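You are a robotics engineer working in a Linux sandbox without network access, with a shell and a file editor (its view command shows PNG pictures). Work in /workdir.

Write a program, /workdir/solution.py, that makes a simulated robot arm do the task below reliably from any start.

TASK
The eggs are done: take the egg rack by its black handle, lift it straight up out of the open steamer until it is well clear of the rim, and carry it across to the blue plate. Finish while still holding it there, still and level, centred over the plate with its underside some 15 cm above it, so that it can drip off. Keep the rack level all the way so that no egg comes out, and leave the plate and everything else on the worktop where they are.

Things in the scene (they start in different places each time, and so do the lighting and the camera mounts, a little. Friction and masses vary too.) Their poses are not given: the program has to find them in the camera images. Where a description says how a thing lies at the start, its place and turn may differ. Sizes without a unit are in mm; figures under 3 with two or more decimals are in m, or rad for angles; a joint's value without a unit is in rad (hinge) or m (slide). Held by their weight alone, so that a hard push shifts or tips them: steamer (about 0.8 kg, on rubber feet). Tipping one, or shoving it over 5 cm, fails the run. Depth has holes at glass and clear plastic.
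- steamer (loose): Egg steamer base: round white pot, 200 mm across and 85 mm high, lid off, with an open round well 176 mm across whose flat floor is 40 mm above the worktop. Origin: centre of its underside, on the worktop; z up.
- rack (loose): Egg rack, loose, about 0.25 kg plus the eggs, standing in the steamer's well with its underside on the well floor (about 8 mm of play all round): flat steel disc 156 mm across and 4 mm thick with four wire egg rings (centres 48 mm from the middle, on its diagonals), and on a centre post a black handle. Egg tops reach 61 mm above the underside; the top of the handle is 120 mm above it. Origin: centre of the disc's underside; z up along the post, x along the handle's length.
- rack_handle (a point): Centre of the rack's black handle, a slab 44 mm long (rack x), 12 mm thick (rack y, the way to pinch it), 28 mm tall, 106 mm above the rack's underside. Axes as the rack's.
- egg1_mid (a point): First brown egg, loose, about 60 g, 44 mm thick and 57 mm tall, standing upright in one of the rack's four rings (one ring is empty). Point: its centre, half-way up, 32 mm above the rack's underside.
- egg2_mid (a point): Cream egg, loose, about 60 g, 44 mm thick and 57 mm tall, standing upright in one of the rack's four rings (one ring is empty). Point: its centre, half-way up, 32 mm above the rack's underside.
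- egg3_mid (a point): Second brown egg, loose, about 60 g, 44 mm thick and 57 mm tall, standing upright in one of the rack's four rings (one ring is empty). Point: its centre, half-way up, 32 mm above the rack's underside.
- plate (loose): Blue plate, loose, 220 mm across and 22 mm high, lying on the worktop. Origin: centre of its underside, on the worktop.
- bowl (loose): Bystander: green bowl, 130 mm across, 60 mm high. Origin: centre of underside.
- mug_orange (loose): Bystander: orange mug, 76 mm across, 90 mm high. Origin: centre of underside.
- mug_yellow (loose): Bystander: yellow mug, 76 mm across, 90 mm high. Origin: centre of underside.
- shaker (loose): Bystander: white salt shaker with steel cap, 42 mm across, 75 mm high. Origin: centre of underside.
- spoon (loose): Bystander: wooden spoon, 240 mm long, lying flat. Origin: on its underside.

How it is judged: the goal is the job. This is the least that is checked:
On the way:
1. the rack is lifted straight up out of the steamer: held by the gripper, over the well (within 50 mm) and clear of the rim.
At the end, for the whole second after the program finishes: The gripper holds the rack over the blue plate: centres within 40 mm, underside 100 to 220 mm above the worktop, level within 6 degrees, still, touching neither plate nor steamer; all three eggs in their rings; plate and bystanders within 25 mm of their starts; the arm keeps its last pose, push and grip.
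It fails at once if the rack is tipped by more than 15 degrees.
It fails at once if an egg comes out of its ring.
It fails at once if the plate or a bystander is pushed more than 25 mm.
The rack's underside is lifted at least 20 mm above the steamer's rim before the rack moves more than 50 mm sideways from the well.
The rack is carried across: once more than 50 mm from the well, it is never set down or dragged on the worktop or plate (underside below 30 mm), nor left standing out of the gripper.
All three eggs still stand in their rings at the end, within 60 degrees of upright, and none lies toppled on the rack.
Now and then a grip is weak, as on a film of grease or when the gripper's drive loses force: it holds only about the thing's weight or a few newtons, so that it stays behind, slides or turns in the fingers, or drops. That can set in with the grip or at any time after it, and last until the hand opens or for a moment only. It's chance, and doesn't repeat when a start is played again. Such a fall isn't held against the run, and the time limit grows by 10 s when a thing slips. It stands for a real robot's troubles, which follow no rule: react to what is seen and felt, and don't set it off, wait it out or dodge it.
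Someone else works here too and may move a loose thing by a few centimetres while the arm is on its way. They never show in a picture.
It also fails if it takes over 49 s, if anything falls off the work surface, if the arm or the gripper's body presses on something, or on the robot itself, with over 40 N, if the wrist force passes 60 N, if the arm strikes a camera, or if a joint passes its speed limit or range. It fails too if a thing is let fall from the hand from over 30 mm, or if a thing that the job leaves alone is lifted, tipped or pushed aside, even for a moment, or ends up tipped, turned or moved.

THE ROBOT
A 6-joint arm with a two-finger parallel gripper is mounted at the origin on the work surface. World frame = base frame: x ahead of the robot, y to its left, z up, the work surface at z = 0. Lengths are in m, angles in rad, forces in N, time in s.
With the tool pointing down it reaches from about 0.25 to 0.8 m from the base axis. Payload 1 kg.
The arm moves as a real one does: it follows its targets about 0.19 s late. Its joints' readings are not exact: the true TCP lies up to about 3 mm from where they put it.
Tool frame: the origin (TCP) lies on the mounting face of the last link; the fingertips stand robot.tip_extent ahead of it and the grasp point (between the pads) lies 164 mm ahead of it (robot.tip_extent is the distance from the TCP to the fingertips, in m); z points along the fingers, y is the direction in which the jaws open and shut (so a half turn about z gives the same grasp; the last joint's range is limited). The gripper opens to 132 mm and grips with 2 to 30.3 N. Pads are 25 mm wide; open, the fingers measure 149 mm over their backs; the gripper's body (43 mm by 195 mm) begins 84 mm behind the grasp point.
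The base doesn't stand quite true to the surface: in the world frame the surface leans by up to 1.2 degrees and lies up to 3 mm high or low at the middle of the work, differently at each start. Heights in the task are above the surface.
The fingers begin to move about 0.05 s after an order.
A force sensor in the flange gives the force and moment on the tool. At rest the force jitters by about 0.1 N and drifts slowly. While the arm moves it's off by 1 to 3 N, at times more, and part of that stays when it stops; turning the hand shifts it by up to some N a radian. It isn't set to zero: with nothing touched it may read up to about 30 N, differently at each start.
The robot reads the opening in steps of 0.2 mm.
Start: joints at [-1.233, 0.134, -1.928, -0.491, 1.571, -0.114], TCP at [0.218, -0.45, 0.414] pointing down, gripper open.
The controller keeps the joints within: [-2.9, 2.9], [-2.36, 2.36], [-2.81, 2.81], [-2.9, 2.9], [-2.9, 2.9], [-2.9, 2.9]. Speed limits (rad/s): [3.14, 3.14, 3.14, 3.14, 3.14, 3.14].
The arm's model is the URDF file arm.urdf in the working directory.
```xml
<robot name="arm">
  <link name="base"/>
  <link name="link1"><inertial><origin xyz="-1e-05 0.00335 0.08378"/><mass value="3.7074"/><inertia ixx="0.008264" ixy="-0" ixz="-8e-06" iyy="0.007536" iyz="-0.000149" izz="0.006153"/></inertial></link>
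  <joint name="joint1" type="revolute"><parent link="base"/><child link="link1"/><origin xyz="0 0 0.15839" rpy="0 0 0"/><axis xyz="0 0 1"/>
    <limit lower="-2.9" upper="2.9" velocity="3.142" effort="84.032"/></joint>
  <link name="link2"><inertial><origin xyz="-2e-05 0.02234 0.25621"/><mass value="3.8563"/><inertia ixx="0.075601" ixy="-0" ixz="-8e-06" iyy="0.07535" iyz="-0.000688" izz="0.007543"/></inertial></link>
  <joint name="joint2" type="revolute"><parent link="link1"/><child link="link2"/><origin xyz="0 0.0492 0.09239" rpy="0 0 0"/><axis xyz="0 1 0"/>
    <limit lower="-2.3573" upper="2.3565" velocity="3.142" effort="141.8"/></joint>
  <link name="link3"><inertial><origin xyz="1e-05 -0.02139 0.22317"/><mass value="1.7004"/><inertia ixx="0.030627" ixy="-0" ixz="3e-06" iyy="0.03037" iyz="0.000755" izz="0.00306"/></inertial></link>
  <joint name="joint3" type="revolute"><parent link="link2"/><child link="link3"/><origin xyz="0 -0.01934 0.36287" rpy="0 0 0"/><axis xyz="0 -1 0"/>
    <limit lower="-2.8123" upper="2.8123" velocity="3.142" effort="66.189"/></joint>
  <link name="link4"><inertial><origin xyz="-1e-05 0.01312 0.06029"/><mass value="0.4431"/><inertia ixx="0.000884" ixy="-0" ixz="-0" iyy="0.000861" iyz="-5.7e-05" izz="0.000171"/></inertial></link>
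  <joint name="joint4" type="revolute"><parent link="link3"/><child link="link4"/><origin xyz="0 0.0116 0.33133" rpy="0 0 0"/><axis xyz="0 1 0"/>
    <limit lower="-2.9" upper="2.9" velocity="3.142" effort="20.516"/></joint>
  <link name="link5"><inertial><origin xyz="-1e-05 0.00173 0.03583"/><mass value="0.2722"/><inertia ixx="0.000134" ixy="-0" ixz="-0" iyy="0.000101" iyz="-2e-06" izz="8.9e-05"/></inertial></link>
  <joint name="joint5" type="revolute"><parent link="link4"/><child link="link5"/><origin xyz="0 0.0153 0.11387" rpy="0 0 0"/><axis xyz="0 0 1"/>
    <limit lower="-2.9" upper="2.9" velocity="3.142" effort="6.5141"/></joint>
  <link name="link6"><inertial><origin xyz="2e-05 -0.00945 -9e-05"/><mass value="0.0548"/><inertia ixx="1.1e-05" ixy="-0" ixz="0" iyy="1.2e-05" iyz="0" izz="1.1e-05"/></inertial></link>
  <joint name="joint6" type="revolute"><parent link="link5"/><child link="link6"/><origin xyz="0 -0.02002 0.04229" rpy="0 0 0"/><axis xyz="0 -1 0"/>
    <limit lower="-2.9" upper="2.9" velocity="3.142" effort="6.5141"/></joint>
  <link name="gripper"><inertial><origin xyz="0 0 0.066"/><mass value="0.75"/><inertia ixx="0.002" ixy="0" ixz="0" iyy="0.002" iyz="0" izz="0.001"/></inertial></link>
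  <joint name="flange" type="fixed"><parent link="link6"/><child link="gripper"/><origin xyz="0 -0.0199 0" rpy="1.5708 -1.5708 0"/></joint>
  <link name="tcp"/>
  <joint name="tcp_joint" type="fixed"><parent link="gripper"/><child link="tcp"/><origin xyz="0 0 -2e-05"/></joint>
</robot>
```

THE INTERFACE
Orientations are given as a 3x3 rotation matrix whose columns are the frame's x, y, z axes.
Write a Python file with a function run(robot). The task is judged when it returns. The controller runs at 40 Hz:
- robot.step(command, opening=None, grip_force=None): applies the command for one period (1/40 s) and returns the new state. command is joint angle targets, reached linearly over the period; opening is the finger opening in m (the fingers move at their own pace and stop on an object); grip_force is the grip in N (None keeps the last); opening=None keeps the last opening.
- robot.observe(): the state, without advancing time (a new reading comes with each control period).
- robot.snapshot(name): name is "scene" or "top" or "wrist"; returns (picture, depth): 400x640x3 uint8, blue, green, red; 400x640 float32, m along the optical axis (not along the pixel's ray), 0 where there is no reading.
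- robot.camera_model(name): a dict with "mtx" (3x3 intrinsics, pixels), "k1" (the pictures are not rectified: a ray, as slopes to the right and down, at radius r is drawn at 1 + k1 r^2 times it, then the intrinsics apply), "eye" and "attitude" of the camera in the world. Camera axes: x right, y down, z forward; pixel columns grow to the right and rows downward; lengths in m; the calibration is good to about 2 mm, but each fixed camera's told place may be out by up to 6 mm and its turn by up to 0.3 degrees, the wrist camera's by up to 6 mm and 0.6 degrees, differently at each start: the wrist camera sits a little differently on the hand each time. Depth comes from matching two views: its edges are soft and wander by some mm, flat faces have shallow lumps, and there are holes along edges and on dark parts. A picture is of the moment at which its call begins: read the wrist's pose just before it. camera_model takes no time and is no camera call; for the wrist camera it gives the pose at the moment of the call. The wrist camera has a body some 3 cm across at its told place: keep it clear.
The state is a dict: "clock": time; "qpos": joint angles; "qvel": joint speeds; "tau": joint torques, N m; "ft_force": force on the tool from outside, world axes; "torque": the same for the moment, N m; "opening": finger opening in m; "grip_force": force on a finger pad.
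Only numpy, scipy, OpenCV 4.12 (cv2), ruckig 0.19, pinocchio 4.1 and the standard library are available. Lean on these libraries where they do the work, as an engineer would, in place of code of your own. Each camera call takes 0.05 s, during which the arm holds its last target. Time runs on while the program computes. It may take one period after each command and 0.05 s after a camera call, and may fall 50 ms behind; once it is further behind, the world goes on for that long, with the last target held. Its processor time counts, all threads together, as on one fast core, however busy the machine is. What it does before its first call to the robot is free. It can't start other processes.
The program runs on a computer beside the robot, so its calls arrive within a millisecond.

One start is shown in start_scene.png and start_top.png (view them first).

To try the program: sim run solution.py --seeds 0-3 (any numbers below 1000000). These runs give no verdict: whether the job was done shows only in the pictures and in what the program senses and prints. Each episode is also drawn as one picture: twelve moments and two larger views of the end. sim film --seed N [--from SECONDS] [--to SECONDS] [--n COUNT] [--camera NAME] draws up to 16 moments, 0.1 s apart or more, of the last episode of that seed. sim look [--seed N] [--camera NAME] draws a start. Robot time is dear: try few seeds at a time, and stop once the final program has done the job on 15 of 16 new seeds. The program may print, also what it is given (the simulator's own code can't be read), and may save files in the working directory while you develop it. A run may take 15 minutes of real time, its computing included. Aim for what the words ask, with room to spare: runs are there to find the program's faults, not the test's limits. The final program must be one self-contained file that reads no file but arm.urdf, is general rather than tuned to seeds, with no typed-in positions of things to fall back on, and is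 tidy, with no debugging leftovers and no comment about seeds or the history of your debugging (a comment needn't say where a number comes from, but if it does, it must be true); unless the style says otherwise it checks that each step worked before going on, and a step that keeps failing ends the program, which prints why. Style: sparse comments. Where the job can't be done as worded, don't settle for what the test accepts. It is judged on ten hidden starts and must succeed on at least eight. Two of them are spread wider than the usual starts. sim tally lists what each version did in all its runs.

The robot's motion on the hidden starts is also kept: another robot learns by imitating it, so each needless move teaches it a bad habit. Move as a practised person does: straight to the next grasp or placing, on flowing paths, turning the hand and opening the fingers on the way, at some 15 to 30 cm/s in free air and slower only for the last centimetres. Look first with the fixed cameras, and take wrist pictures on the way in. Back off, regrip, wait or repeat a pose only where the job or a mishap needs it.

```bash
cd /workdir; ls -la; sim --help; nproc
```

View /workdir/start_scene.png

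View /workdir/start_top.png

```text
total 600
drwxr-xr-x  3 agent agent   4096 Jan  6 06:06 .
drwxr-xr-x 23 root  root    4096 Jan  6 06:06 ..
-rw-r--r--  1 agent agent   3038 Jan  1  1970 arm.urdf
drwxr-xr-x  2 agent agent   4096 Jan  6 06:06 pics
-rw-r--r--  1 agent agent 301766 Jan  1  1970 start_scene.png
-rw-r--r--  1 agent agent 291146 Jan  1  1970 start_top.png
usage: sim [-h] {run,look,film,tally} ...

positional arguments:
  {run,look,film,tally}

options:
  -h, --help            show this help message and exit
4
```

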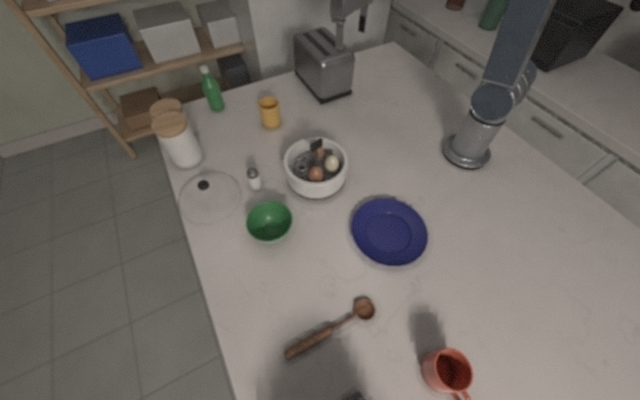

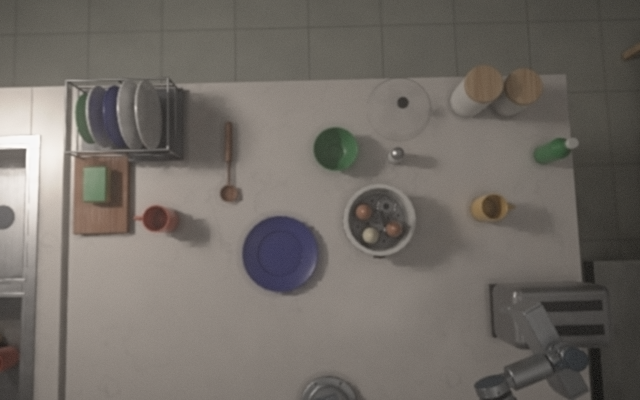

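```bash
cd /workdir; for c in run look film tally; do sim $c --help; done; ls pics; python3 -c "import cv2,pinocchio,ruckig,scipy;print('ok')"; for s in 1 2 3 4 5 6; do sim look --seed $s; done
```

```text
usage: sim run [-h] [--seeds SEEDS] [--film] program

positional arguments:
  program

options:
  -h, --help     show this help message and exit
  --seeds SEEDS
  --film
usage: sim look [-h] [--seed SEED] [--camera CAMERA]

options:
  -h, --help       show this help message and exit
  --seed SEED
  --camera CAMERA
usage: sim film [-h] [--seed SEED] [--from START] [--to STOP] [--n N]
                [--camera CAMERA]

options:
  -h, --help       show this help message and exit
  --seed SEED
  --from START
  --to STOP
  --n N
  --camera CAMERA
usage: sim tally [-h] [program]

positional arguments:
  program

options:
  -h, --help  show this help message and exit
ok
picture: /workdir/pics/look_1.png
picture: /workdir/pics/look_2.png
picture: /workdir/pics/look_3.png
picture: /workdir/pics/look_4.png
picture: /workdir/pics/look_5.png
picture: /workdir/pics/look_6.png
```

View /workdir/pics/look_1.png

View /workdir/pics/look_2.png

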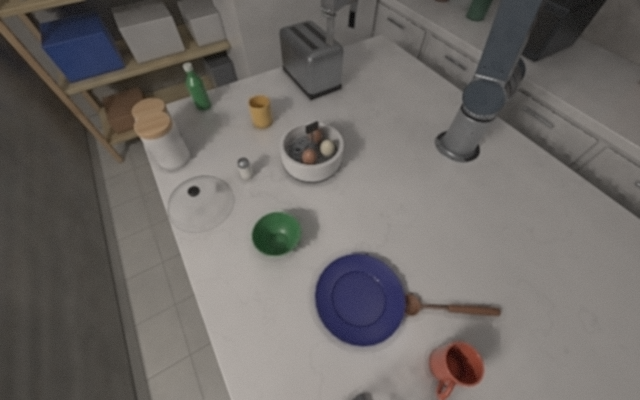

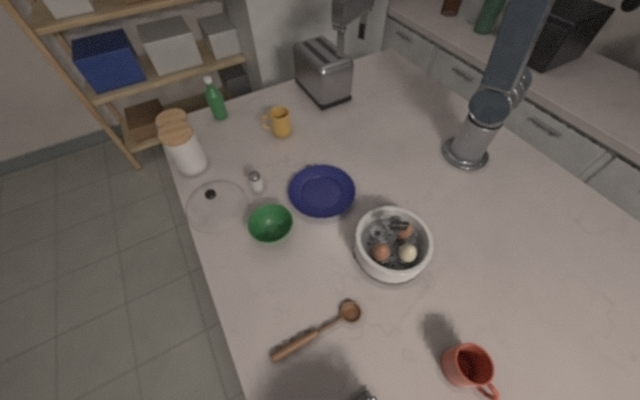

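```bash
cd /workdir; mkdir -p dev data; cat > dev/grab.py <<'E'
import pickle,os,numpy as np
def run(robot):
    d={'s':robot.observe(),'tip':robot.tip_extent}
    for n in ('scene','top','wrist'):
        m=robot.camera_model(n); d[n]=(m,)+tuple(robot.snapshot(n))
    k=len([f for f in os.listdir('data') if f.startswith('g')])
    pickle.dump(d,open(f'data/g{k}_{os.getpid()}.pkl','wb'))
    print(d['s'],d['tip'],[d[n][0] for n in ('scene','top','wrist')], [a for a in dir(robot) if a[0]!='_'])
E
time sim run dev/grab.py --seeds 0; sim run dev/grab.py --seeds 1-7 | cut -c1-150 | grep -i seed; ls data
python3 -c "
import cv2,numpy as np
cv2.imwrite('pics/m.png',np.vstack([np.hstack([cv2.imread(f'pics/look_{i}.png') for i in r]) for r in ((3,4),(5,6))]))"
```

View /workdir/pics/m.png

```text
seed 0: ran (1.45 s)
  peaks (forces smoothed over 0.04 s; joint_speed as a share of its limit): {'wrist_N': 0.01, 'joint_speed': 0.0}
  printed:
    {'clock': 0.0, 'qpos': array([-1.23280408,  0.13446014, -1.92931354, -0.49061942,  1.57079967,
           -0.11382189]), 'qvel': array([ 1.68640726e-03, -1.05561668e-03, -3.72415279e-03, -8.95124156e-04,
           -3.12628464e-03, -7.39768342e-05]), 'tau': array([-5.87758653e-02, -1.66057042e+01,  9.62464056e+00, -1.96963957e+00,
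           -4.16435146e-03,  9.11619457e-03]), 'ft_force': array([  9.38296   ,  18.05105171, -30.23659521]), 'torque': array([ 0.56982539, -0.02694141,  0.16122031]), 'grip_force': 0.0, 'opening': 0.13175} 0.1757 [{'mtx': array([[277.16902118,   0.        , 318.9812939 ],
           [  0.        , 277.16902118, 199.58702036],
           [  0.        ,   0.        ,   1.        ]]), 'k1': -0.00710411482615163, 'eye': array([0.7732829 , 0.3573374 , 0.75131729]), 'attitude': array([[-0.88160453,  0.39056029, -0.26502097],
           [ 0.47180136,  0.74504236, -0.4715033 ],
           [ 0.01330138, -0.5407167 , -0.84109959]])}, {'mtx': array([[464.45925034,   0.        , 322.67895237],
           [  0.        , 464.45925034, 203.4047248 ],
           [  0.        ,   0.        ,   1.        ]]), 'k1': -0.0025052433018717076, 'eye': array([ 0.45526128, -0.03124838,  1.34048478]), 'attitude': array([[-0.0073448 , -0.99456412,  0.1038666 ],
           [-0.99992921,  0.0082771 ,  0.00854772],
           [-0.00936097, -0.10379646, -0.99455451]])}, {'mtx': array([[306.17001245,   0.        , 320.01365958],
           [  0.        , 306.17001245, 199.29057226],
           [  0.        ,   0.        ,   1.        ]]), 'k1': 0.0031461930792382312, 'eye': array([ 0.23735607, -0.52652357,  0.39376247]), 'attitude': array([[-8.99147049e-01, -4.19822091e-01, -1.23628460e-01],
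           [-4.37646528e-01,  8.62320985e-01,  2.54692042e-01],
           [-3.17930319e-04,  2.83111164e-01, -9.59087049e-01]])}] ['Unreachable', 'camera_model', 'observe', 'snapshot', 'step', 'tip_extent']
1 run
seed 1: ran (1.45 s)
seed 2: ran (1.45 s)
seed 3: ran (1.45 s)
seed 4: ran (1.45 s)
seed 5: ran (1.45 s)
seed 6: ran (1.45 s)
seed 7: ran (1.45 s)
g0_1234.pkl
g1_1387.pkl
g2_1383.pkl
g3_1384.pkl
g4_1380.pkl
g5_1941.pkl
g6_1938.pkl
g7_1944.pkl

real	0m10.601s
user	0m0.081s
sys	0m0.024s
```

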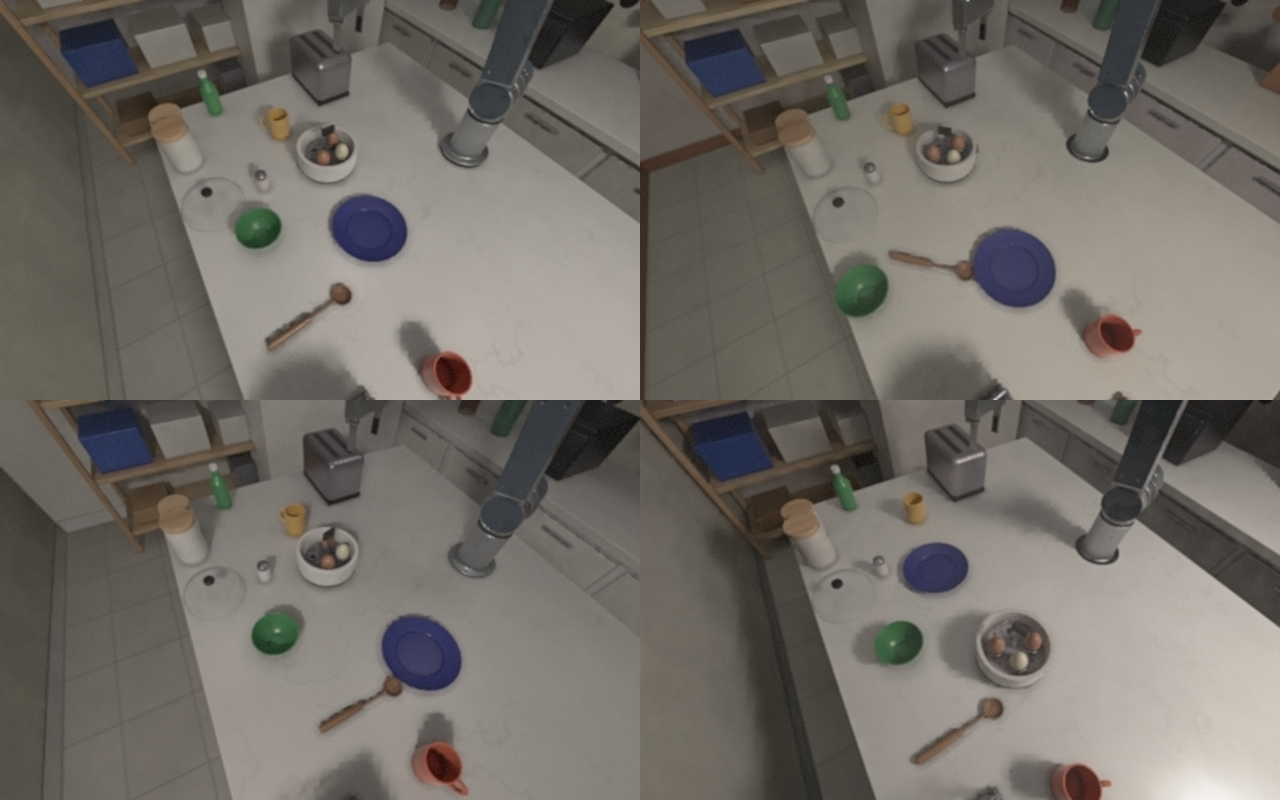

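```bash
cd /workdir; cat > dev/v.py <<'E'
import pickle,glob,cv2,numpy as np
def cloud(m,d):
    K=m['mtx'];v,u=np.indices(d.shape);x=(u-K[0,2])/K[0,0];y=(v-K[1,2])/K[1,1]
    s=1/(1+m['k1']*(x*x+y*y));return (np.dstack([x*s,y*s,np.ones_like(x)])*d[...,None])@m['attitude'].T+m['eye']
def col(P,d,lo=-.01,hi=.18):
    c=cv2.applyColorMap(np.clip((P[...,2]-lo)/(hi-lo)*255,0,255).astype('u1'),cv2.COLORMAP_TURBO);c[d==0]=255;return c
if __name__=='__main__':
  d=pickle.load(open(sorted(glob.glob('data/g*'))[0],'rb'))
  rows=[]
  for n in('scene','top','wrist'):
    m,i,z=d[n];rows.append(np.hstack([i,col(cloud(m,z),z)]))
  cv2.imwrite('pics/m.png',np.vstack(rows))
  rows=[]
  for n,(x,y) in(('scene',(316,165)),('top',(380,220))):
    m,i,z=d[n];rows.append(cv2.resize(np.hstack([a[y-50:y+50,x-50:x+50] for a in (i,col(cloud(m,z),z))]),None,fx=5,fy=5,interpolation=0))
  cv2.imwrite('pics/m2.png',np.vstack(rows))
E
python3 dev/v.py
```

View /workdir/pics/m.png

View /workdir/pics/m2.png

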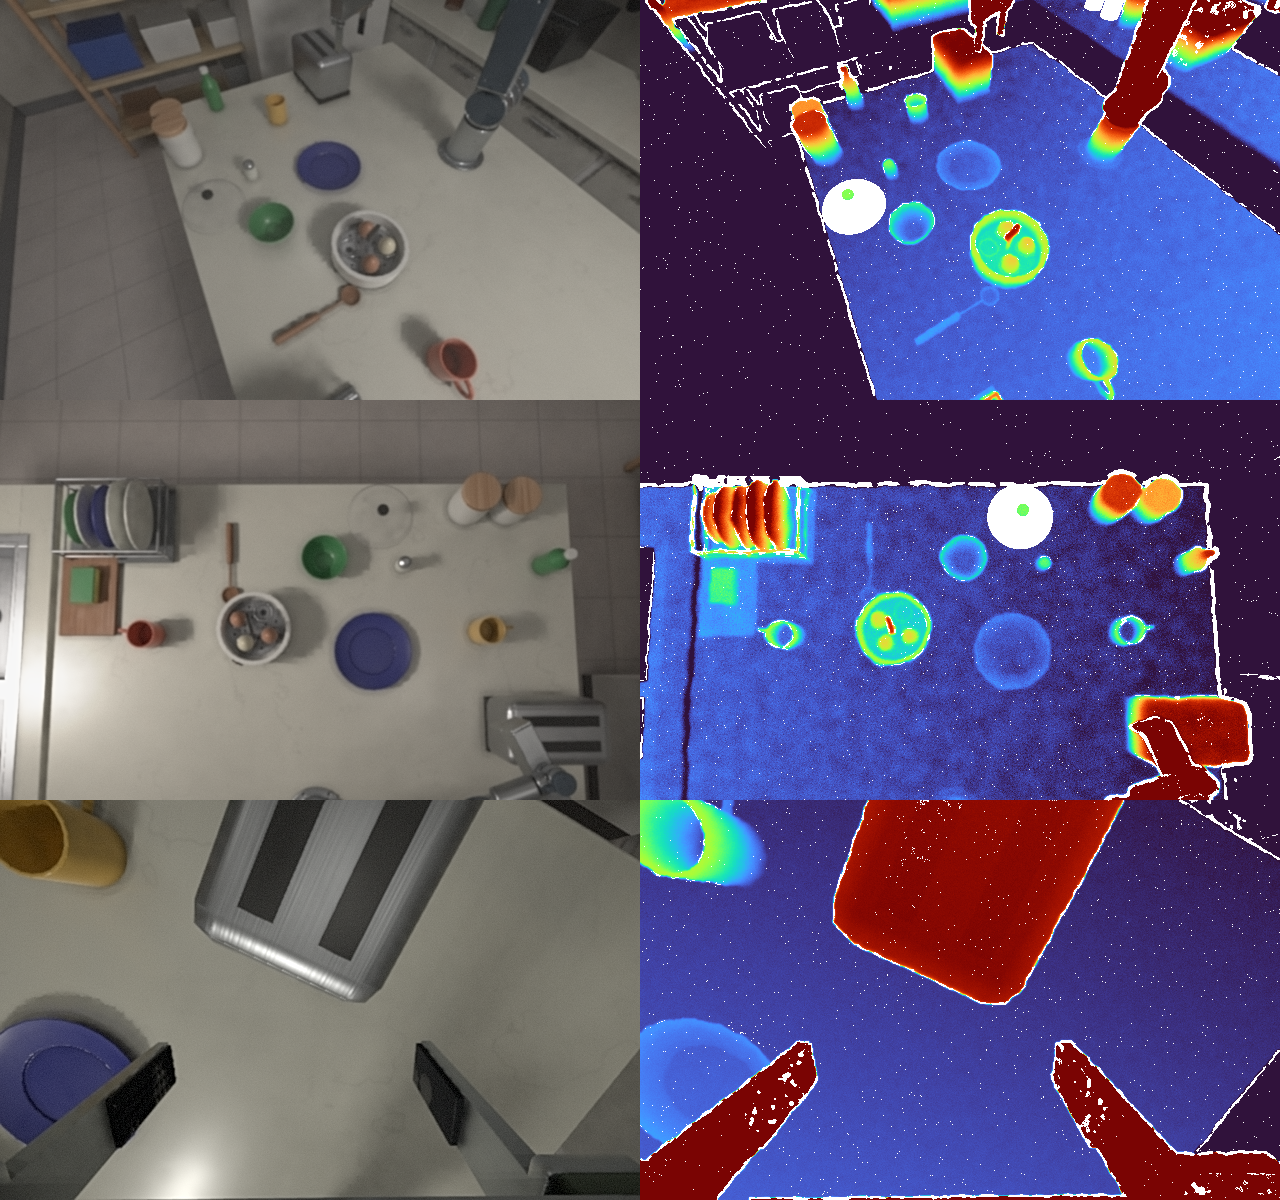

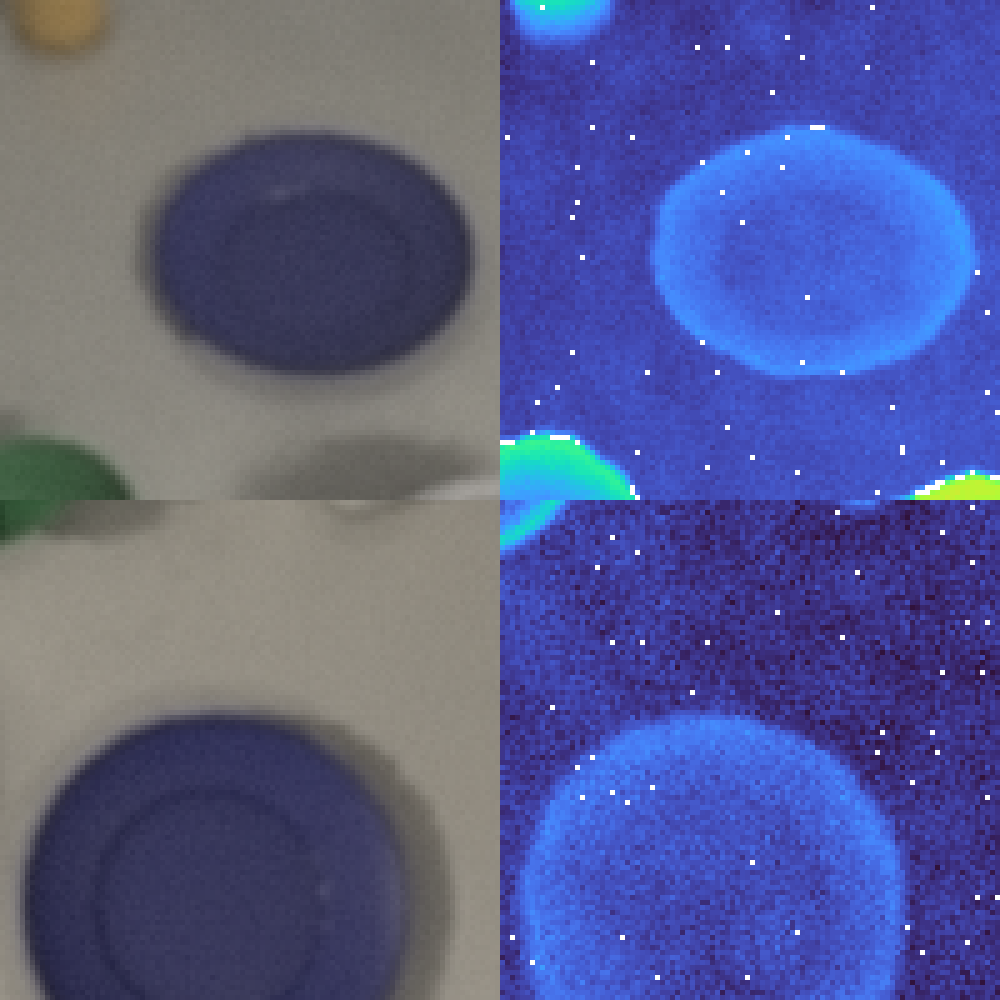

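```bash
cd /workdir; cat > dev/f.py <<'E'
import pickle,glob,cv2,numpy as np,pinocchio as pin
from v import *
M=pin.buildModelFromUrdf('arm.urdf');D=M.createData();F=M.getFrameId('tcp')
def fk(q): pin.framesForwardKinematics(M,D,q);return D.oMf[F].copy()
def scat(P,a,b,ra,rb,s=5000,c=None):
    im=np.full((int((rb[1]-rb[0])*s),int((ra[1]-ra[0])*s),3),255,'u1')
    for k in np.arange(-.3,.3,.01):
        cv2.line(im,(int((k-ra[0])*s),0),(int((k-ra[0])*s),9999),(200,200,200) if abs(k)>1e-6 else (0,0,255));cv2.line(im,(0,int((k-rb[0])*s)),(9999,int((k-rb[0])*s)),(200,200,200)if abs(k)>1e-6 else (0,0,255))
    u=((P[:,a]-ra[0])*s).astype(int);v=((P[:,b]-rb[0])*s).astype(int);k=(u>=0)&(v>=0)&(u<im.shape[1])&(v<im.shape[0]);im[v[k],u[k]]=0 if c is None else c[k];return im
if __name__=='__main__':
  rows=[]
  for f in sorted(glob.glob('data/g*')):
    d=pickle.load(open(f,'rb'));T=fk(d['s']['qpos']);m,i,z=d['wrist']
    print(f,np.round(T.rotation.T@(m['eye']-T.translation)*1e3,1),np.round(pin.rpy.matrixToRpy(T.rotation.T@m['attitude'])*57.3,2))
    for n in('scene','top','wrist'):
        P=cloud(d[n][0],d[n][2]);P=P[(d[n][2]>0)&(abs(P[...,2])<.025)&(P[...,0]>.1)&(P[...,0]<.75)&(abs(P[...,1])<.5)]
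        A=np.c_[P[:,0]-.45,P[:,1],np.ones(len(P))];k=np.ones(len(P),bool)
        for t in(.01,.005,.004,.004): c=np.linalg.lstsq(A[k],P[k,2],rcond=None)[0];k=abs(A@c-P[:,2])<t
        print('   ',n,np.round(c*[57.3,57.3,1e3],2),np.std((A@c-P[:,2])[k]).round(4))
    P=((cloud(m,z)-T.translation)@T.rotation)[z>0]
    if len(rows)<3: rows.append(np.hstack([scat(P,1,2,(-.09,.09),(.11,.19)),scat(P[P[:,2]<.19],0,2,(-.04,.04),(.11,.19))]))
  print(T)
  cv2.imwrite('pics/m.png',np.vstack(rows))
E
python3 dev/f.py
```

View /workdir/pics/m.png

```text
data/g0_1234.pkl [77.5 16.3 19.4] [-16.31  -0.    89.94]
    scene [-0.28  0.82  7.93] 0.0015
    top [0.01 0.68 2.35] 0.0021
    wrist [ 0.04  1.4  10.26] 0.0009
data/g1_1387.pkl [77.6 16.4 19.3] [-16.3   -0.    89.94]
    scene [-0.85 -0.19  5.9 ] 0.0015
    top [-0.74 -0.19  2.6 ] 0.0021
    wrist [-1.01  0.37  2.93] 0.0008
data/g2_1383.pkl [77.6 16.4 19.3] [-16.31  -0.    89.94]
    scene [ 0.22  1.04 -8.27] 0.0015
    top [0.4  0.81 0.88] 0.0021
    wrist [-0.32  1.18 -2.43] 0.001
data/g3_1384.pkl [77.5 16.3 19.3] [-16.31  -0.    89.94]
    scene [ 1.2   0.18 -8.22] 0.0015
    top [1.15 0.14 0.87] 0.0021
    wrist [0.92 0.96 0.74] 0.0008
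data/g4_1380.pkl [77.6 16.3 19.3] [-16.3   -0.    89.94]
    scene [-0.88  0.08 -5.08] 0.0015
    top [-0.97  0.26  5.24] 0.0021
    wrist [-1.27  0.49  4.53] 0.0008
data/g5_1941.pkl [77.5 16.3 19.4] [-16.31  -0.    89.94]
    scene [-0.71  0.16  5.18] 0.0015
    top [-0.7  -0.09  4.48] 0.0021
    wrist [-1.    0.9  11.09] 0.001
data/g6_1938.pkl [77.6 16.4 19.3] [-16.31  -0.    89.94]
    scene [-0.17  0.85  0.56] 0.0015
    top [-0.04  1.05  2.64] 0.0021
    wrist [-0.43  1.33 -3.53] 0.0009
data/g7_1944.pkl [77.6 16.3 19.3] [-16.31  -0.    89.94]
    scene [0.34 0.95 2.7 ] 0.0015
    top [ 0.7   0.88 -0.63] 0.0021
    wrist [-0.09  1.62  3.7 ] 0.0009
  R =
    0.436594    -0.899659 -0.000432048
   -0.899658    -0.436594   0.00127781
 -0.00133822 -0.000169188    -0.999999
  p =  0.218285 -0.449855  0.413749
```

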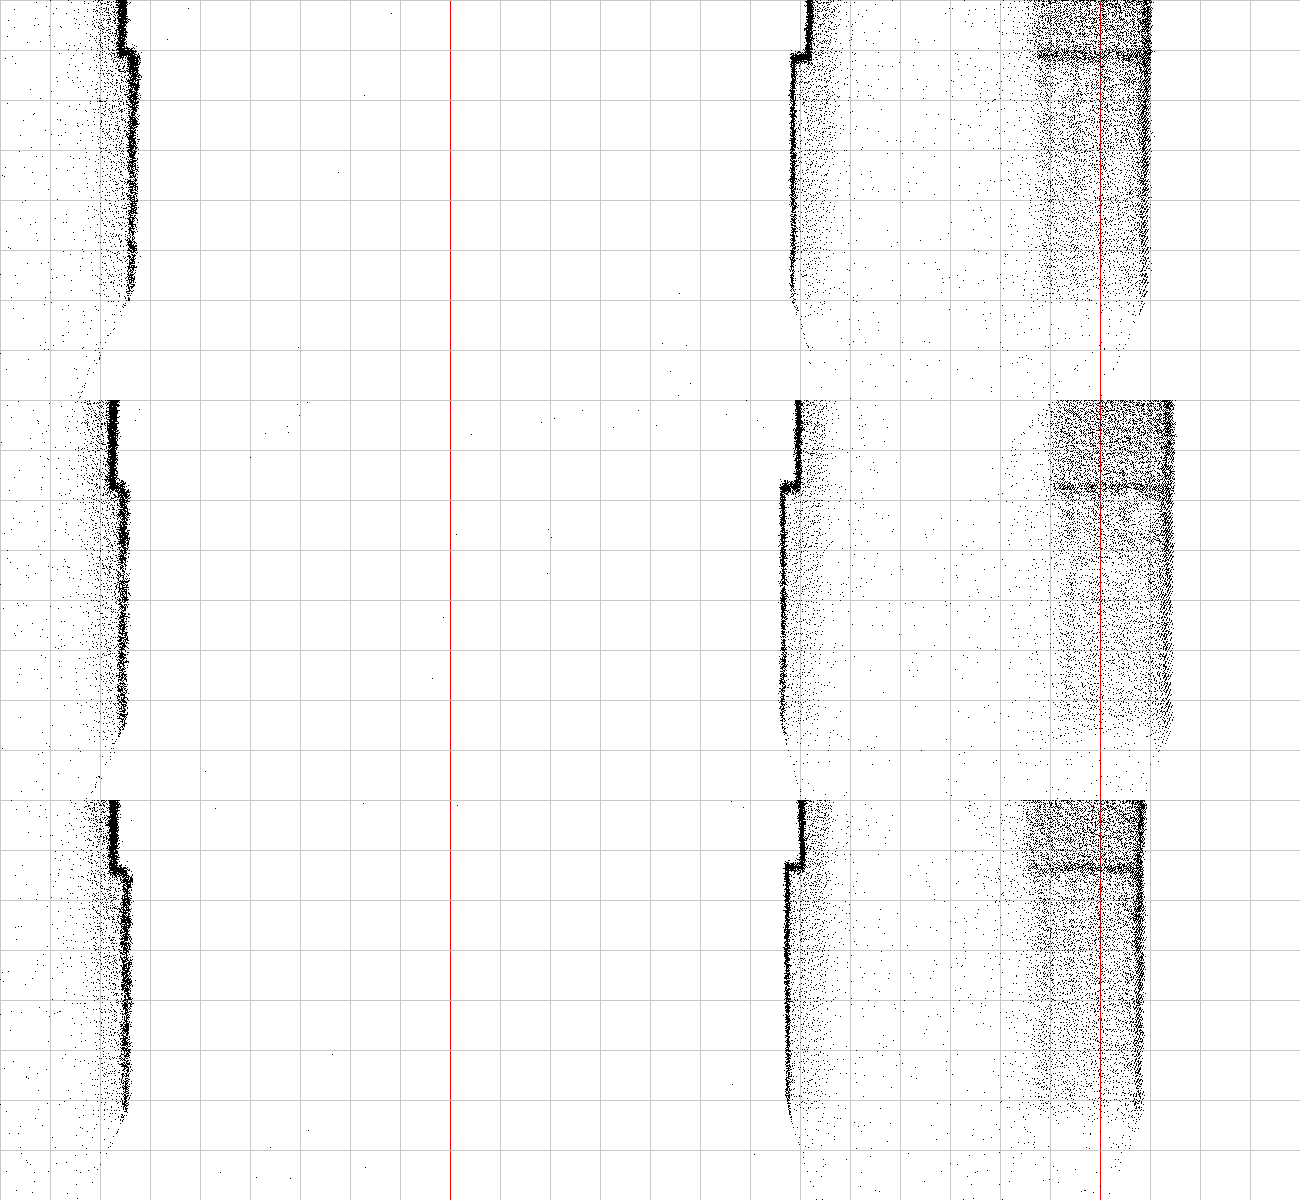

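```bash
cd /workdir; cat > dev/p.py <<'E'
import pickle,glob,cv2,numpy as np
from f import *
for f in sorted(glob.glob('data/g*')):
    d=pickle.load(open(f,'rb'));T=fk(d['s']['qpos']);m,i,z=d['wrist']
    P=((cloud(m,z)-T.translation)@T.rotation)[z>0]
    P=P[(P[:,2]<.185)&(P[:,2]>.09)&(abs(P[:,0])<.025)]
    out=[]
    def mode(a,w=.0006):
        c=np.median(a);h,e=np.histogram(a,np.arange(a.min(),a.max()+.001,.0005));c=e[np.convolve(h,[1,2,1],'same').argmax()]+.00025
        for _ in range(3): c=a[abs(a-c)<w].mean()
        return c
    for s in(1,-1):
        Q=P[(P[:,1]*s>.05)&(P[:,1]*s<.09)]
        A=Q[(Q[:,2]>.135)&(Q[:,2]<.16)]
        y=mode(A[:,1]);x=mode(A[(A[:,1]-y)*s>.001][:,0],.001)
        I=Q[(abs(Q[:,1]-y)<.001)]
        St=Q[((Q[:,1]-y)*s>.0008)&((Q[:,1]-y)*s<.0025)&(Q[:,0]<x-.004)&(Q[:,2]<.14)]
        out+=[y,x,np.percentile(I[:,0],1),np.percentile(I[:,0],99),np.median(St[:,2]),np.percentile(I[:,2],99.5)]
    print(np.round(np.array(out)*1e3,1),d['s']['opening'])
E
cd /workdir; python3 dev/p.py
```

```text
[ 68.7   9.3 -13.3   9.3 121.3 170.8 -63.7   8.7 -13.    8.9 103.8 168.7] 0.13175
[ 66.7  13.9  -8.4  13.7 126.4 176.6 -65.5  12.9  -9.2  12.9 112.2 176. ] 0.13175
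[ 67.5   7.7 -14.8   7.6 102.7 172.8 -64.8   8.2 -14.    7.8 107.1 172.9] 0.13175
[ 67.   12.6 -10.   12.6 120.4 170.2 -65.4  12.3  -9.2  12.1 104.2 168.5] 0.13175
[ 62.9  10.1 -12.3  10.  121.2 171.6 -69.8   9.4 -12.6   9.6 105.4 169.8] 0.13175
[ 68.5  12.  -10.3  12.  118.8 168.9 -63.9  11.5 -10.2  11.3 102.6 167.8] 0.13175
[ 68.3  16.1  -6.2  15.9 109.4 174.3 -64.2  16.7  -5.4  16.3 110.8 174.5] 0.13175
[ 65.   12.6  -9.8  12.4 104.9 169.8 -67.5  11.5 -10.6  11.3 105.8 169.7] 0.13175
```

```bash
cd /workdir; cat > solution.py <<'E'
"""Lift the egg rack out of the steamer and hold it over the blue plate."""
import cv2
import numpy as np
import pinocchio as pin
from ruckig import InputParameter, OutputParameter, Result, Ruckig, Synchronization
from scipy.optimize import least_squares

DT = 1 / 40
LAG = 0.19
JOINT_LIMITS = np.array([2.9, 2.36, 2.81, 2.9, 2.9, 2.9]) - 0.02

RIM_HEIGHT, RIM_RADIUS, WELL_FLOOR = 0.085, 0.094, 0.040
PLATE_RADIUS, PLATE_HEIGHT = 0.110, 0.022
HANDLE_TOP, HANDLE_LENGTH, HANDLE_THICKNESS = 0.120, 0.044, 0.012

GRASP_DEPTH = 0.038  # fingertips below the top of the handle
HOLD_HEIGHT = 0.165  # rack's underside above the worktop
OPENING = 0.060
GRIP = 30.0


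class Failure(Exception):
    pass


def wrap(angle, period):
    return (angle + period / 2) % period - period / 2


def gap(a, b):
    return float(np.linalg.norm(np.asarray(a)[:2] - np.asarray(b)[:2]))


def transform(pose, points):
    return points @ pose.rotation.T.astype(points.dtype) + pose.translation.astype(points.dtype)


def fit_plane(points, tolerances):
    """Coefficients of z = a x + b y + c, and the inliers."""
    rows = np.c_[points[:, :2], np.ones(len(points))]
    keep = np.ones(len(points), bool)
    for tolerance in tolerances:
        plane = np.linalg.lstsq(rows[keep], points[keep, 2], rcond=None)[0]
        keep = np.abs(rows @ plane - points[:, 2]) < tolerance
    return plane, keep


def fit_circle(xy, radius, centre, scale):
    """Centre of a circle of known radius, and each point's distance from that circle."""
    def residual(c):
        return np.linalg.norm(xy - c, axis=1) - radius
    fit = least_squares(residual, np.asarray(centre, float), loss="cauchy", f_scale=scale, max_nfev=25)
    return fit.x, np.abs(fit.fun)


def arc_covered(xy, centre):
    """Share of a full turn about the centre in which there are points."""
    angles = np.arctan2(xy[:, 1] - centre[1], xy[:, 0] - centre[0])
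    return np.count_nonzero(np.histogram(angles, 36, (-np.pi, np.pi))[0]) / 36


class View:
    """A picture, with its camera's rays and pose."""
    _rays = {}

    def __init__(self, robot, name):
        model = robot.camera_model(name)
        self.picture, self.depth = robot.snapshot(name)
        self.pose = pin.SE3(np.array(model["attitude"]), np.array(model["eye"]))
        self.rays = self._rays.get(name)
        if self.rays is None:
            k = model["mtx"]
            v, u = np.indices(self.depth.shape, dtype=np.float32)
            x, y = (u - float(k[0, 2])) / float(k[0, 0]), (v - float(k[1, 2])) / float(k[1, 1])
            shrink = 1 / (1 + float(model["k1"]) * (x * x + y * y))
            self.rays = self._rays[name] = np.dstack([x * shrink, y * shrink, np.ones_like(x)])

    def points(self, stride=1):
        depth = self.depth[::stride, ::stride].ravel()
        valid = depth > 0
        return transform(self.pose, (self.rays[::stride, ::stride].reshape(-1, 3) * depth[:, None])[valid])


def worktop_plane(view):
    p = view.points(4)
    p = p[(np.abs(p[:, 2]) < 0.03) & (np.abs(p[:, 0] - 0.45) < 0.3) & (np.abs(p[:, 1]) < 0.5)]
    if len(p) < 200:
        raise Failure("the worktop is not in view")
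    return fit_plane(p, (0.01, 0.006, 0.004, 0.004))[0]


def plane_frame(plane):
    normal = np.array([-plane[0], -plane[1], 1.0])
    turn = pin.Quaternion.FromTwoVectors(np.array([0.0, 0.0, 1.0]), normal)
    return pin.SE3(turn.matrix(), np.array([0.0, 0.0, plane[2]]))


def find_steamer(points):
    """Centre of the ring at rim height, or None."""
    cell, corner = 0.005, np.array([0.05, -0.8])
    rim = points[np.abs(points[:, 2] - RIM_HEIGHT + 0.002) < 0.009, :2]
    index = ((rim - corner) / cell).astype(int)
    index = index[((index >= 0) & (index < (170, 320))).all(axis=1)]
    grid = np.zeros((170, 320), np.float32)
    grid[index[:, 0], index[:, 1]] = 1
    r = np.hypot(*np.mgrid[-25:26, -25:26]) * cell
    ring, outside = np.abs(r - RIM_RADIUS) < 0.006, np.abs(r - 0.118) < 0.006
    kernel = (ring / ring.sum() - outside / outside.sum()).astype(np.float32)
    score = cv2.filter2D(grid, -1, kernel, borderType=cv2.BORDER_CONSTANT)
    if score.max() < 0.3:
        return None
    centre = corner + (np.array(np.unravel_index(score.argmax(), score.shape)) + 0.5) * cell
    rim = rim[np.abs(np.linalg.norm(rim - centre, axis=1) - RIM_RADIUS) < 0.012]
    return fit_circle(rim, RIM_RADIUS, centre, 0.005)[0]


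def find_handle(points, near, radius, band):
    """Middle of the handle's top face and its direction, as (x, y, z, yaw), or None."""
    p = points[(points[:, 2] > HANDLE_TOP - 0.012) & (points[:, 2] < 0.23)]
    p = p[np.linalg.norm(p[:, :2] - near[:2], axis=1) < radius]
    if len(p) < 20:
        return None
    top = np.sort(p[:, 2])[-10]
    p = p[p[:, 2] > top - band]
    p = p[np.linalg.norm(p[:, :2] - np.median(p[:, :2], axis=0), axis=1) < 0.032]
    if len(p) < 15:
        return None
    axes = np.linalg.eigh(np.cov(p[:, :2].T))[1][:, ::-1]
    low, high = np.percentile(p[:, :2] @ axes, (2, 98), axis=0)
    length, thickness = high - low
    if abs(length - HANDLE_LENGTH) > 0.014 or thickness > 2 * HANDLE_THICKNESS:
        return None
    return np.r_[axes @ (low + high) / 2, np.median(p[:, 2]), np.arctan2(axes[1, 0], axes[0, 0])]


def plate_outline(view):
    """Points on the plate's rim: edges of low blue patches with nothing in front of them."""
    b, g, r = cv2.split(view.picture.astype(np.float32))
    blue = ((b > 1.25 * np.maximum(g, r)) & (b > np.maximum(g, r) + 8)).astype(np.uint8)
    blue = cv2.morphologyEx(blue, cv2.MORPH_OPEN, np.ones((3, 3), np.uint8))
    eye, turn = view.pose.translation, view.pose.rotation
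    height = (view.rays @ turn[2].astype(np.float32)) * view.depth + eye[2]
    off_level = (view.depth > 0) & (np.abs(height - 0.01) > 0.03)
    hidden = cv2.dilate(off_level.astype(np.uint8), np.ones((7, 7), np.uint8))
    outlines = []
    for contour in cv2.findContours(blue, cv2.RETR_EXTERNAL, cv2.CHAIN_APPROX_NONE)[0]:
        u, v = contour[:, 0].T
        keep = (hidden[v, u] == 0) & (u > 1) & (v > 1) & (u < blue.shape[1] - 2) & (v < blue.shape[0] - 2)
        if keep.sum() >= 25:
            rays = view.rays[v[keep], u[keep]] @ turn.T
            outlines.append((eye + rays * ((PLATE_HEIGHT - 0.003 - eye[2]) / rays[:, 2:]))[:, :2])
    return outlines


def find_plate(view, near=None):
    """Centre of the plate, or None if too little of its rim shows."""
    outlines = plate_outline(view)
    if near is not None:
        outlines = [xy for xy in outlines if gap(xy.mean(axis=0), near) < 0.2]
        outlines = [np.vstack(outlines)] if outlines else []
    best, best_arc = None, 0.33
    for xy in outlines:
        centre, off = fit_circle(xy, PLATE_RADIUS, xy.mean(axis=0) if near is None else near, 0.004)
        arc = arc_covered(xy[off < 0.006], centre)
        if arc > best_arc and np.mean(off < 0.006) > 0.6:
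            best, best_arc = centre, arc
    return best


def finger_offset(points, opening):
    """Where the wrist camera sees the middle of the fingertips, in the fingertips' own frame."""
    p = points[(np.abs(points[:, 0]) < 0.025) & (np.abs(points[:, 2] + 0.015) < 0.025)]
    seen = []
    for side in (1, -1):
        finger = p[np.abs(p[:, 1] - side * opening / 2) < 0.012]
        middle = finger[np.abs(finger[:, 2] + 0.027) < 0.012]
        if len(middle) < 100:
            raise Failure("the wrist camera does not see the fingers")
        counts, edges = np.histogram(middle[:, 1], np.arange(-0.08, 0.08, 0.0005))
        y = edges[np.convolve(counts, (1, 2, 1), "same").argmax()] + 0.00025
        face = middle[np.abs(middle[:, 1] - y) < 0.001]
        tip = np.percentile(finger[np.abs(finger[:, 1] - y) < 0.001, 2], 99.5) + 0.003
        seen.append((np.percentile(face[:, 0], (1, 99)).mean(), face[:, 1].mean(), tip))
    return np.mean(seen, axis=0)


class Profile:
    """A jerk-limited motion whose goal may change on the way."""

    def __init__(self, position):
        n = len(position)
        self.generator, self.input, self.output = Ruckig(n, DT), InputParameter(n), OutputParameter(n)
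        self.input.synchronization = Synchronization.Phase
        self.input.current_position = list(position)
        self.position = self.goal = np.array(position, float)
        self.remaining = 0.0

    def aim(self, goal, speed, acceleration, jerk):
        self.goal = np.array(goal, float)
        self.input.target_position = list(goal)
        self.input.max_velocity = list(speed)
        self.input.max_acceleration = list(acceleration)
        self.input.max_jerk = list(jerk)
        self.remaining = np.inf

    def advance(self):
        if self.remaining > 0:
            result = self.generator.update(self.input, self.output)
            self.output.pass_to_input(self.input)
            self.position = np.array(self.output.new_position)
            self.remaining = self.output.trajectory.duration - self.output.time if result == Result.Working else 0.0


class Arm:
    """Moves the fingertips, pointing down, in a frame that lies in the worktop."""

    def __init__(self, robot, model, worktop):
        self.robot, self.model, self.data, self.worktop = robot, model, model.createData(), worktop
        self.tcp = model.getFrameId("tcp")
        self.tip = pin.SE3(np.eye(3), np.array([0.0, 0.0, robot.tip_extent]))
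        self.state = robot.observe()
        self.q = np.array(self.state["qpos"])
        start = self.hand()
        yaw = np.arctan2(start.rotation[1, 0], start.rotation[0, 0])
        self.level = Profile([*start.translation[:2], yaw])
        self.height = Profile([start.translation[2]])
        self.lean = pin.log3(self.down(yaw).T @ start.rotation)
        self.opening = None

    @staticmethod
    def down(yaw):
        c, s = np.cos(yaw), np.sin(yaw)
        return np.array([[c, s, 0], [s, -c, 0], [0, 0, -1.0]])

    def hand(self):
        pin.framesForwardKinematics(self.model, self.data, np.array(self.state["qpos"]))
        return self.worktop.actInv(self.data.oMf[self.tcp] * self.tip)

    def solve(self, pose):
        target, q = self.worktop * pose * self.tip.inverse(), self.q.copy()
        for _ in range(20):
            pin.framesForwardKinematics(self.model, self.data, q)
            error = pin.log6(self.data.oMf[self.tcp].actInv(target)).vector
            if np.linalg.norm(error) < 1e-6:
                break
            jacobian = pin.computeFrameJacobian(self.model, self.data, q, self.tcp)
            q += jacobian.T @ np.linalg.solve(jacobian @ jacobian.T + 1e-6 * np.eye(6), error)
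        if np.linalg.norm(error) > 1e-3 or (np.abs(q) > JOINT_LIMITS).any() or np.abs(q - self.q).max() > 0.2:
            raise Failure("the path leaves the arm's reach")
        return q

    def go(self, xy, yaw, speed, acceleration):
        way = np.abs(np.asarray(xy) - self.level.position[:2]) + 1e-6
        limits = np.array([1, 1, 6]) * way.max() / np.linalg.norm(way)
        self.level.aim([*xy, yaw], speed * limits, acceleration * limits, 4 * acceleration * limits)

    def go_height(self, z, speed, acceleration):
        self.height.aim([z], [speed], [acceleration], [4 * acceleration])

    def nearest_yaw(self, yaw):
        """The one of the two equal grasps that takes less turning of the last joint."""
        return self.level.position[2] + wrap(yaw - self.level.position[2], np.pi)

    def advance(self):
        self.level.advance()
        self.height.advance()
        self.lean *= 0.9

    def step(self):
        self.advance()
        x, y, yaw = self.level.position
        self.q = self.solve(pin.SE3(self.down(yaw) @ pin.exp3(self.lean), np.array([x, y, self.height.position[0]])))
        self.state = self.robot.step(self.q, self.opening, GRIP)

    def until(self, done):
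        while not done():
            self.step()

    def wait(self, seconds):
        for _ in range(round(seconds / DT)):
            self.step()

    def arrived(self):
        return self.level.remaining == 0 and self.height.remaining == 0


def run(robot):
    model = pin.buildModelFromUrdf("arm.urdf")
    views = {name: View(robot, name) for name in ("scene", "top")}
    planes = {name: worktop_plane(v) for name, v in views.items()}
    worktop = plane_frame((planes["scene"] + 2 * planes["top"]) / 3)
    for name, v in views.items():
        v.pose = plane_frame(planes[name]).actInv(v.pose)
    arm = Arm(robot, model, worktop)
    w = View(robot, "wrist")
    mount = arm.hand().actInv(worktop.actInv(w.pose))
    w.pose = mount
    off = finger_offset(w.points(), arm.state["opening"])
    mount.translation = mount.translation - off
    pts = np.vstack([v.points() for v in views.values()])
    st = find_steamer(pts)
    h = find_handle(pts, st, 0.05, 0.012)
    plate = find_plate(views["top"])
    print(off, st, h, plate, find_plate(views["scene"]), robot.observe()["clock"])
    def look():
        hand = arm.hand()
        v = View(robot, "wrist"); v.pose = mount
        p = v.points(1)
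        p = transform(hand, p[p[:, 2] > 0.008])
        r = find_handle(p, h, 0.07, 0.004)
        print(round(arm.state["clock"], 2), hand.translation.round(4), r)
        return r
    arm.opening = OPENING
    arm.go(h[:2], arm.nearest_yaw(h[3]), 0.28, 0.6)
    for rem in (0.8, 0.3):
        arm.until(lambda: arm.level.remaining < rem)
        r = look()
        if r is not None:
            h = r
            arm.go(h[:2], arm.nearest_yaw(h[3]), 0.28, 0.6)
    arm.go_height(h[2] - GRASP_DEPTH, 0.15, 0.4)
    arm.until(lambda: arm.height.position[0] < h[2] + 0.02)
    look()
    arm.until(arm.arrived)
    arm.wait(0.15); look()
    arm.opening = 0.0
    arm.wait(0.8); look()
    arm.go_height(HOLD_HEIGHT + HANDLE_TOP - GRASP_DEPTH, 0.15, 0.4)
    arm.wait(0.6); look()
    arm.until(lambda: arm.height.remaining < 0.3)
    arm.go(plate, arm.level.goal[2], 0.2, 0.4)
    arm.wait(0.6); look()
    arm.until(arm.arrived)
    arm.wait(0.3); look()
    for name in views:
        v = View(robot, name); v.pose = plane_frame(planes[name]).actInv(v.pose)
        print(name, find_plate(v, plate))
E
cat > dev/mk.sh <<'E'
#!/bin/bash
# builds dev/rec.py: solution + recorder
cat solution.py dev/tail.py > dev/rec.py
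E
cat > dev/tail.py <<'E'

import pickle, os, time
_run = run
class Rec:
    def __init__(s, r): s.r=r; s.tip_extent=r.tip_extent; s.log=[]; s.pics=[]
    def observe(s): return s.r.observe()
    def camera_model(s,n): return s.r.camera_model(n)
    def step(s,q,o=None,g=None):
        st=s.r.step(q,o,g); s.log.append((np.array(q),o,st)); return st
    def snapshot(s,n):
        m=s.r.camera_model(n); st=s.r.observe(); a=s.r.snapshot(n); s.pics.append((n,m,st,a[0],a[1])); return a
def run(robot):
    np.set_printoptions(precision=4,suppress=True,linewidth=200)
    r=Rec(robot)
    try: _run(r)
    finally:
        f='data/r%d.pkl'%(time.time()*10%1e7); print(f)
        pickle.dump((r.log,r.pics),open(f,'wb'))
E
chmod +x dev/mk.sh; dev/mk.sh; sim run dev/rec.py --seeds 0-1
```

```text
seed 0: ran (11.1 s)
  peaks (forces smoothed over 0.04 s; joint_speed as a share of its limit): {'wrist_N': 4.74, 'joint_speed': 0.23}
  printed:
    [-0.0021  0.0025 -0.0017] [0.5176 0.1674] [ 0.52    0.1677  0.1576 -2.8692] [ 0.4589 -0.1621] None 0.15
    2.52 [0.4416 0.0147 0.2388] [ 0.515   0.1667  0.1582 -2.8341]
    3.08 [0.4941 0.1329 0.2397] None
    3.85 [0.516  0.1666 0.204 ] [ 0.5174  0.1265  0.1918 -2.912 ]
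    4.75 [0.5153 0.1667 0.1213] [0.5108 0.1667 0.1097 3.0966]
    5.6 [0.5151 0.1668 0.1205] None
    6.25 [0.5116 0.1663 0.1352] None
    7.47 [0.5123 0.1475 0.248 ] [0.4843 0.1684 0.2259 2.8524]
    9.65 [ 0.459  -0.1616  0.2471] None
    scene [ 0.4453 -0.171 ]
    top [ 0.4579 -0.1654]
    data/r2159553.pkl
seed 1: stopped at 0.15 s: the program stopped with an error, or used up its computing time (0.15 s)
  peaks (forces smoothed over 0.04 s; joint_speed as a share of its limit): {'wrist_N': 0.03, 'joint_speed': 0.0}
  printed:
    Traceback (most recent call last):
      File "/workdir/dev/rec.py", line 352, in run
        try: _run(r)
             ~~~~^^^
      File "/workdir/dev/rec.py", line 314, in run
        arm.go(h[:2], arm.nearest_yaw(h[3]), 0.28, 0.6)
               ~^^^^
    TypeError: 'NoneType' object is not subscriptable
    [-0.0017 -0.0035 -0.0014] [ 0.4776 -0.1909] None None [0.6006 0.2492] 0.15
    data/r2159256.pkl
seed 0 drawn, picture: /workdir/pics/film_10_0.png
2 run
```

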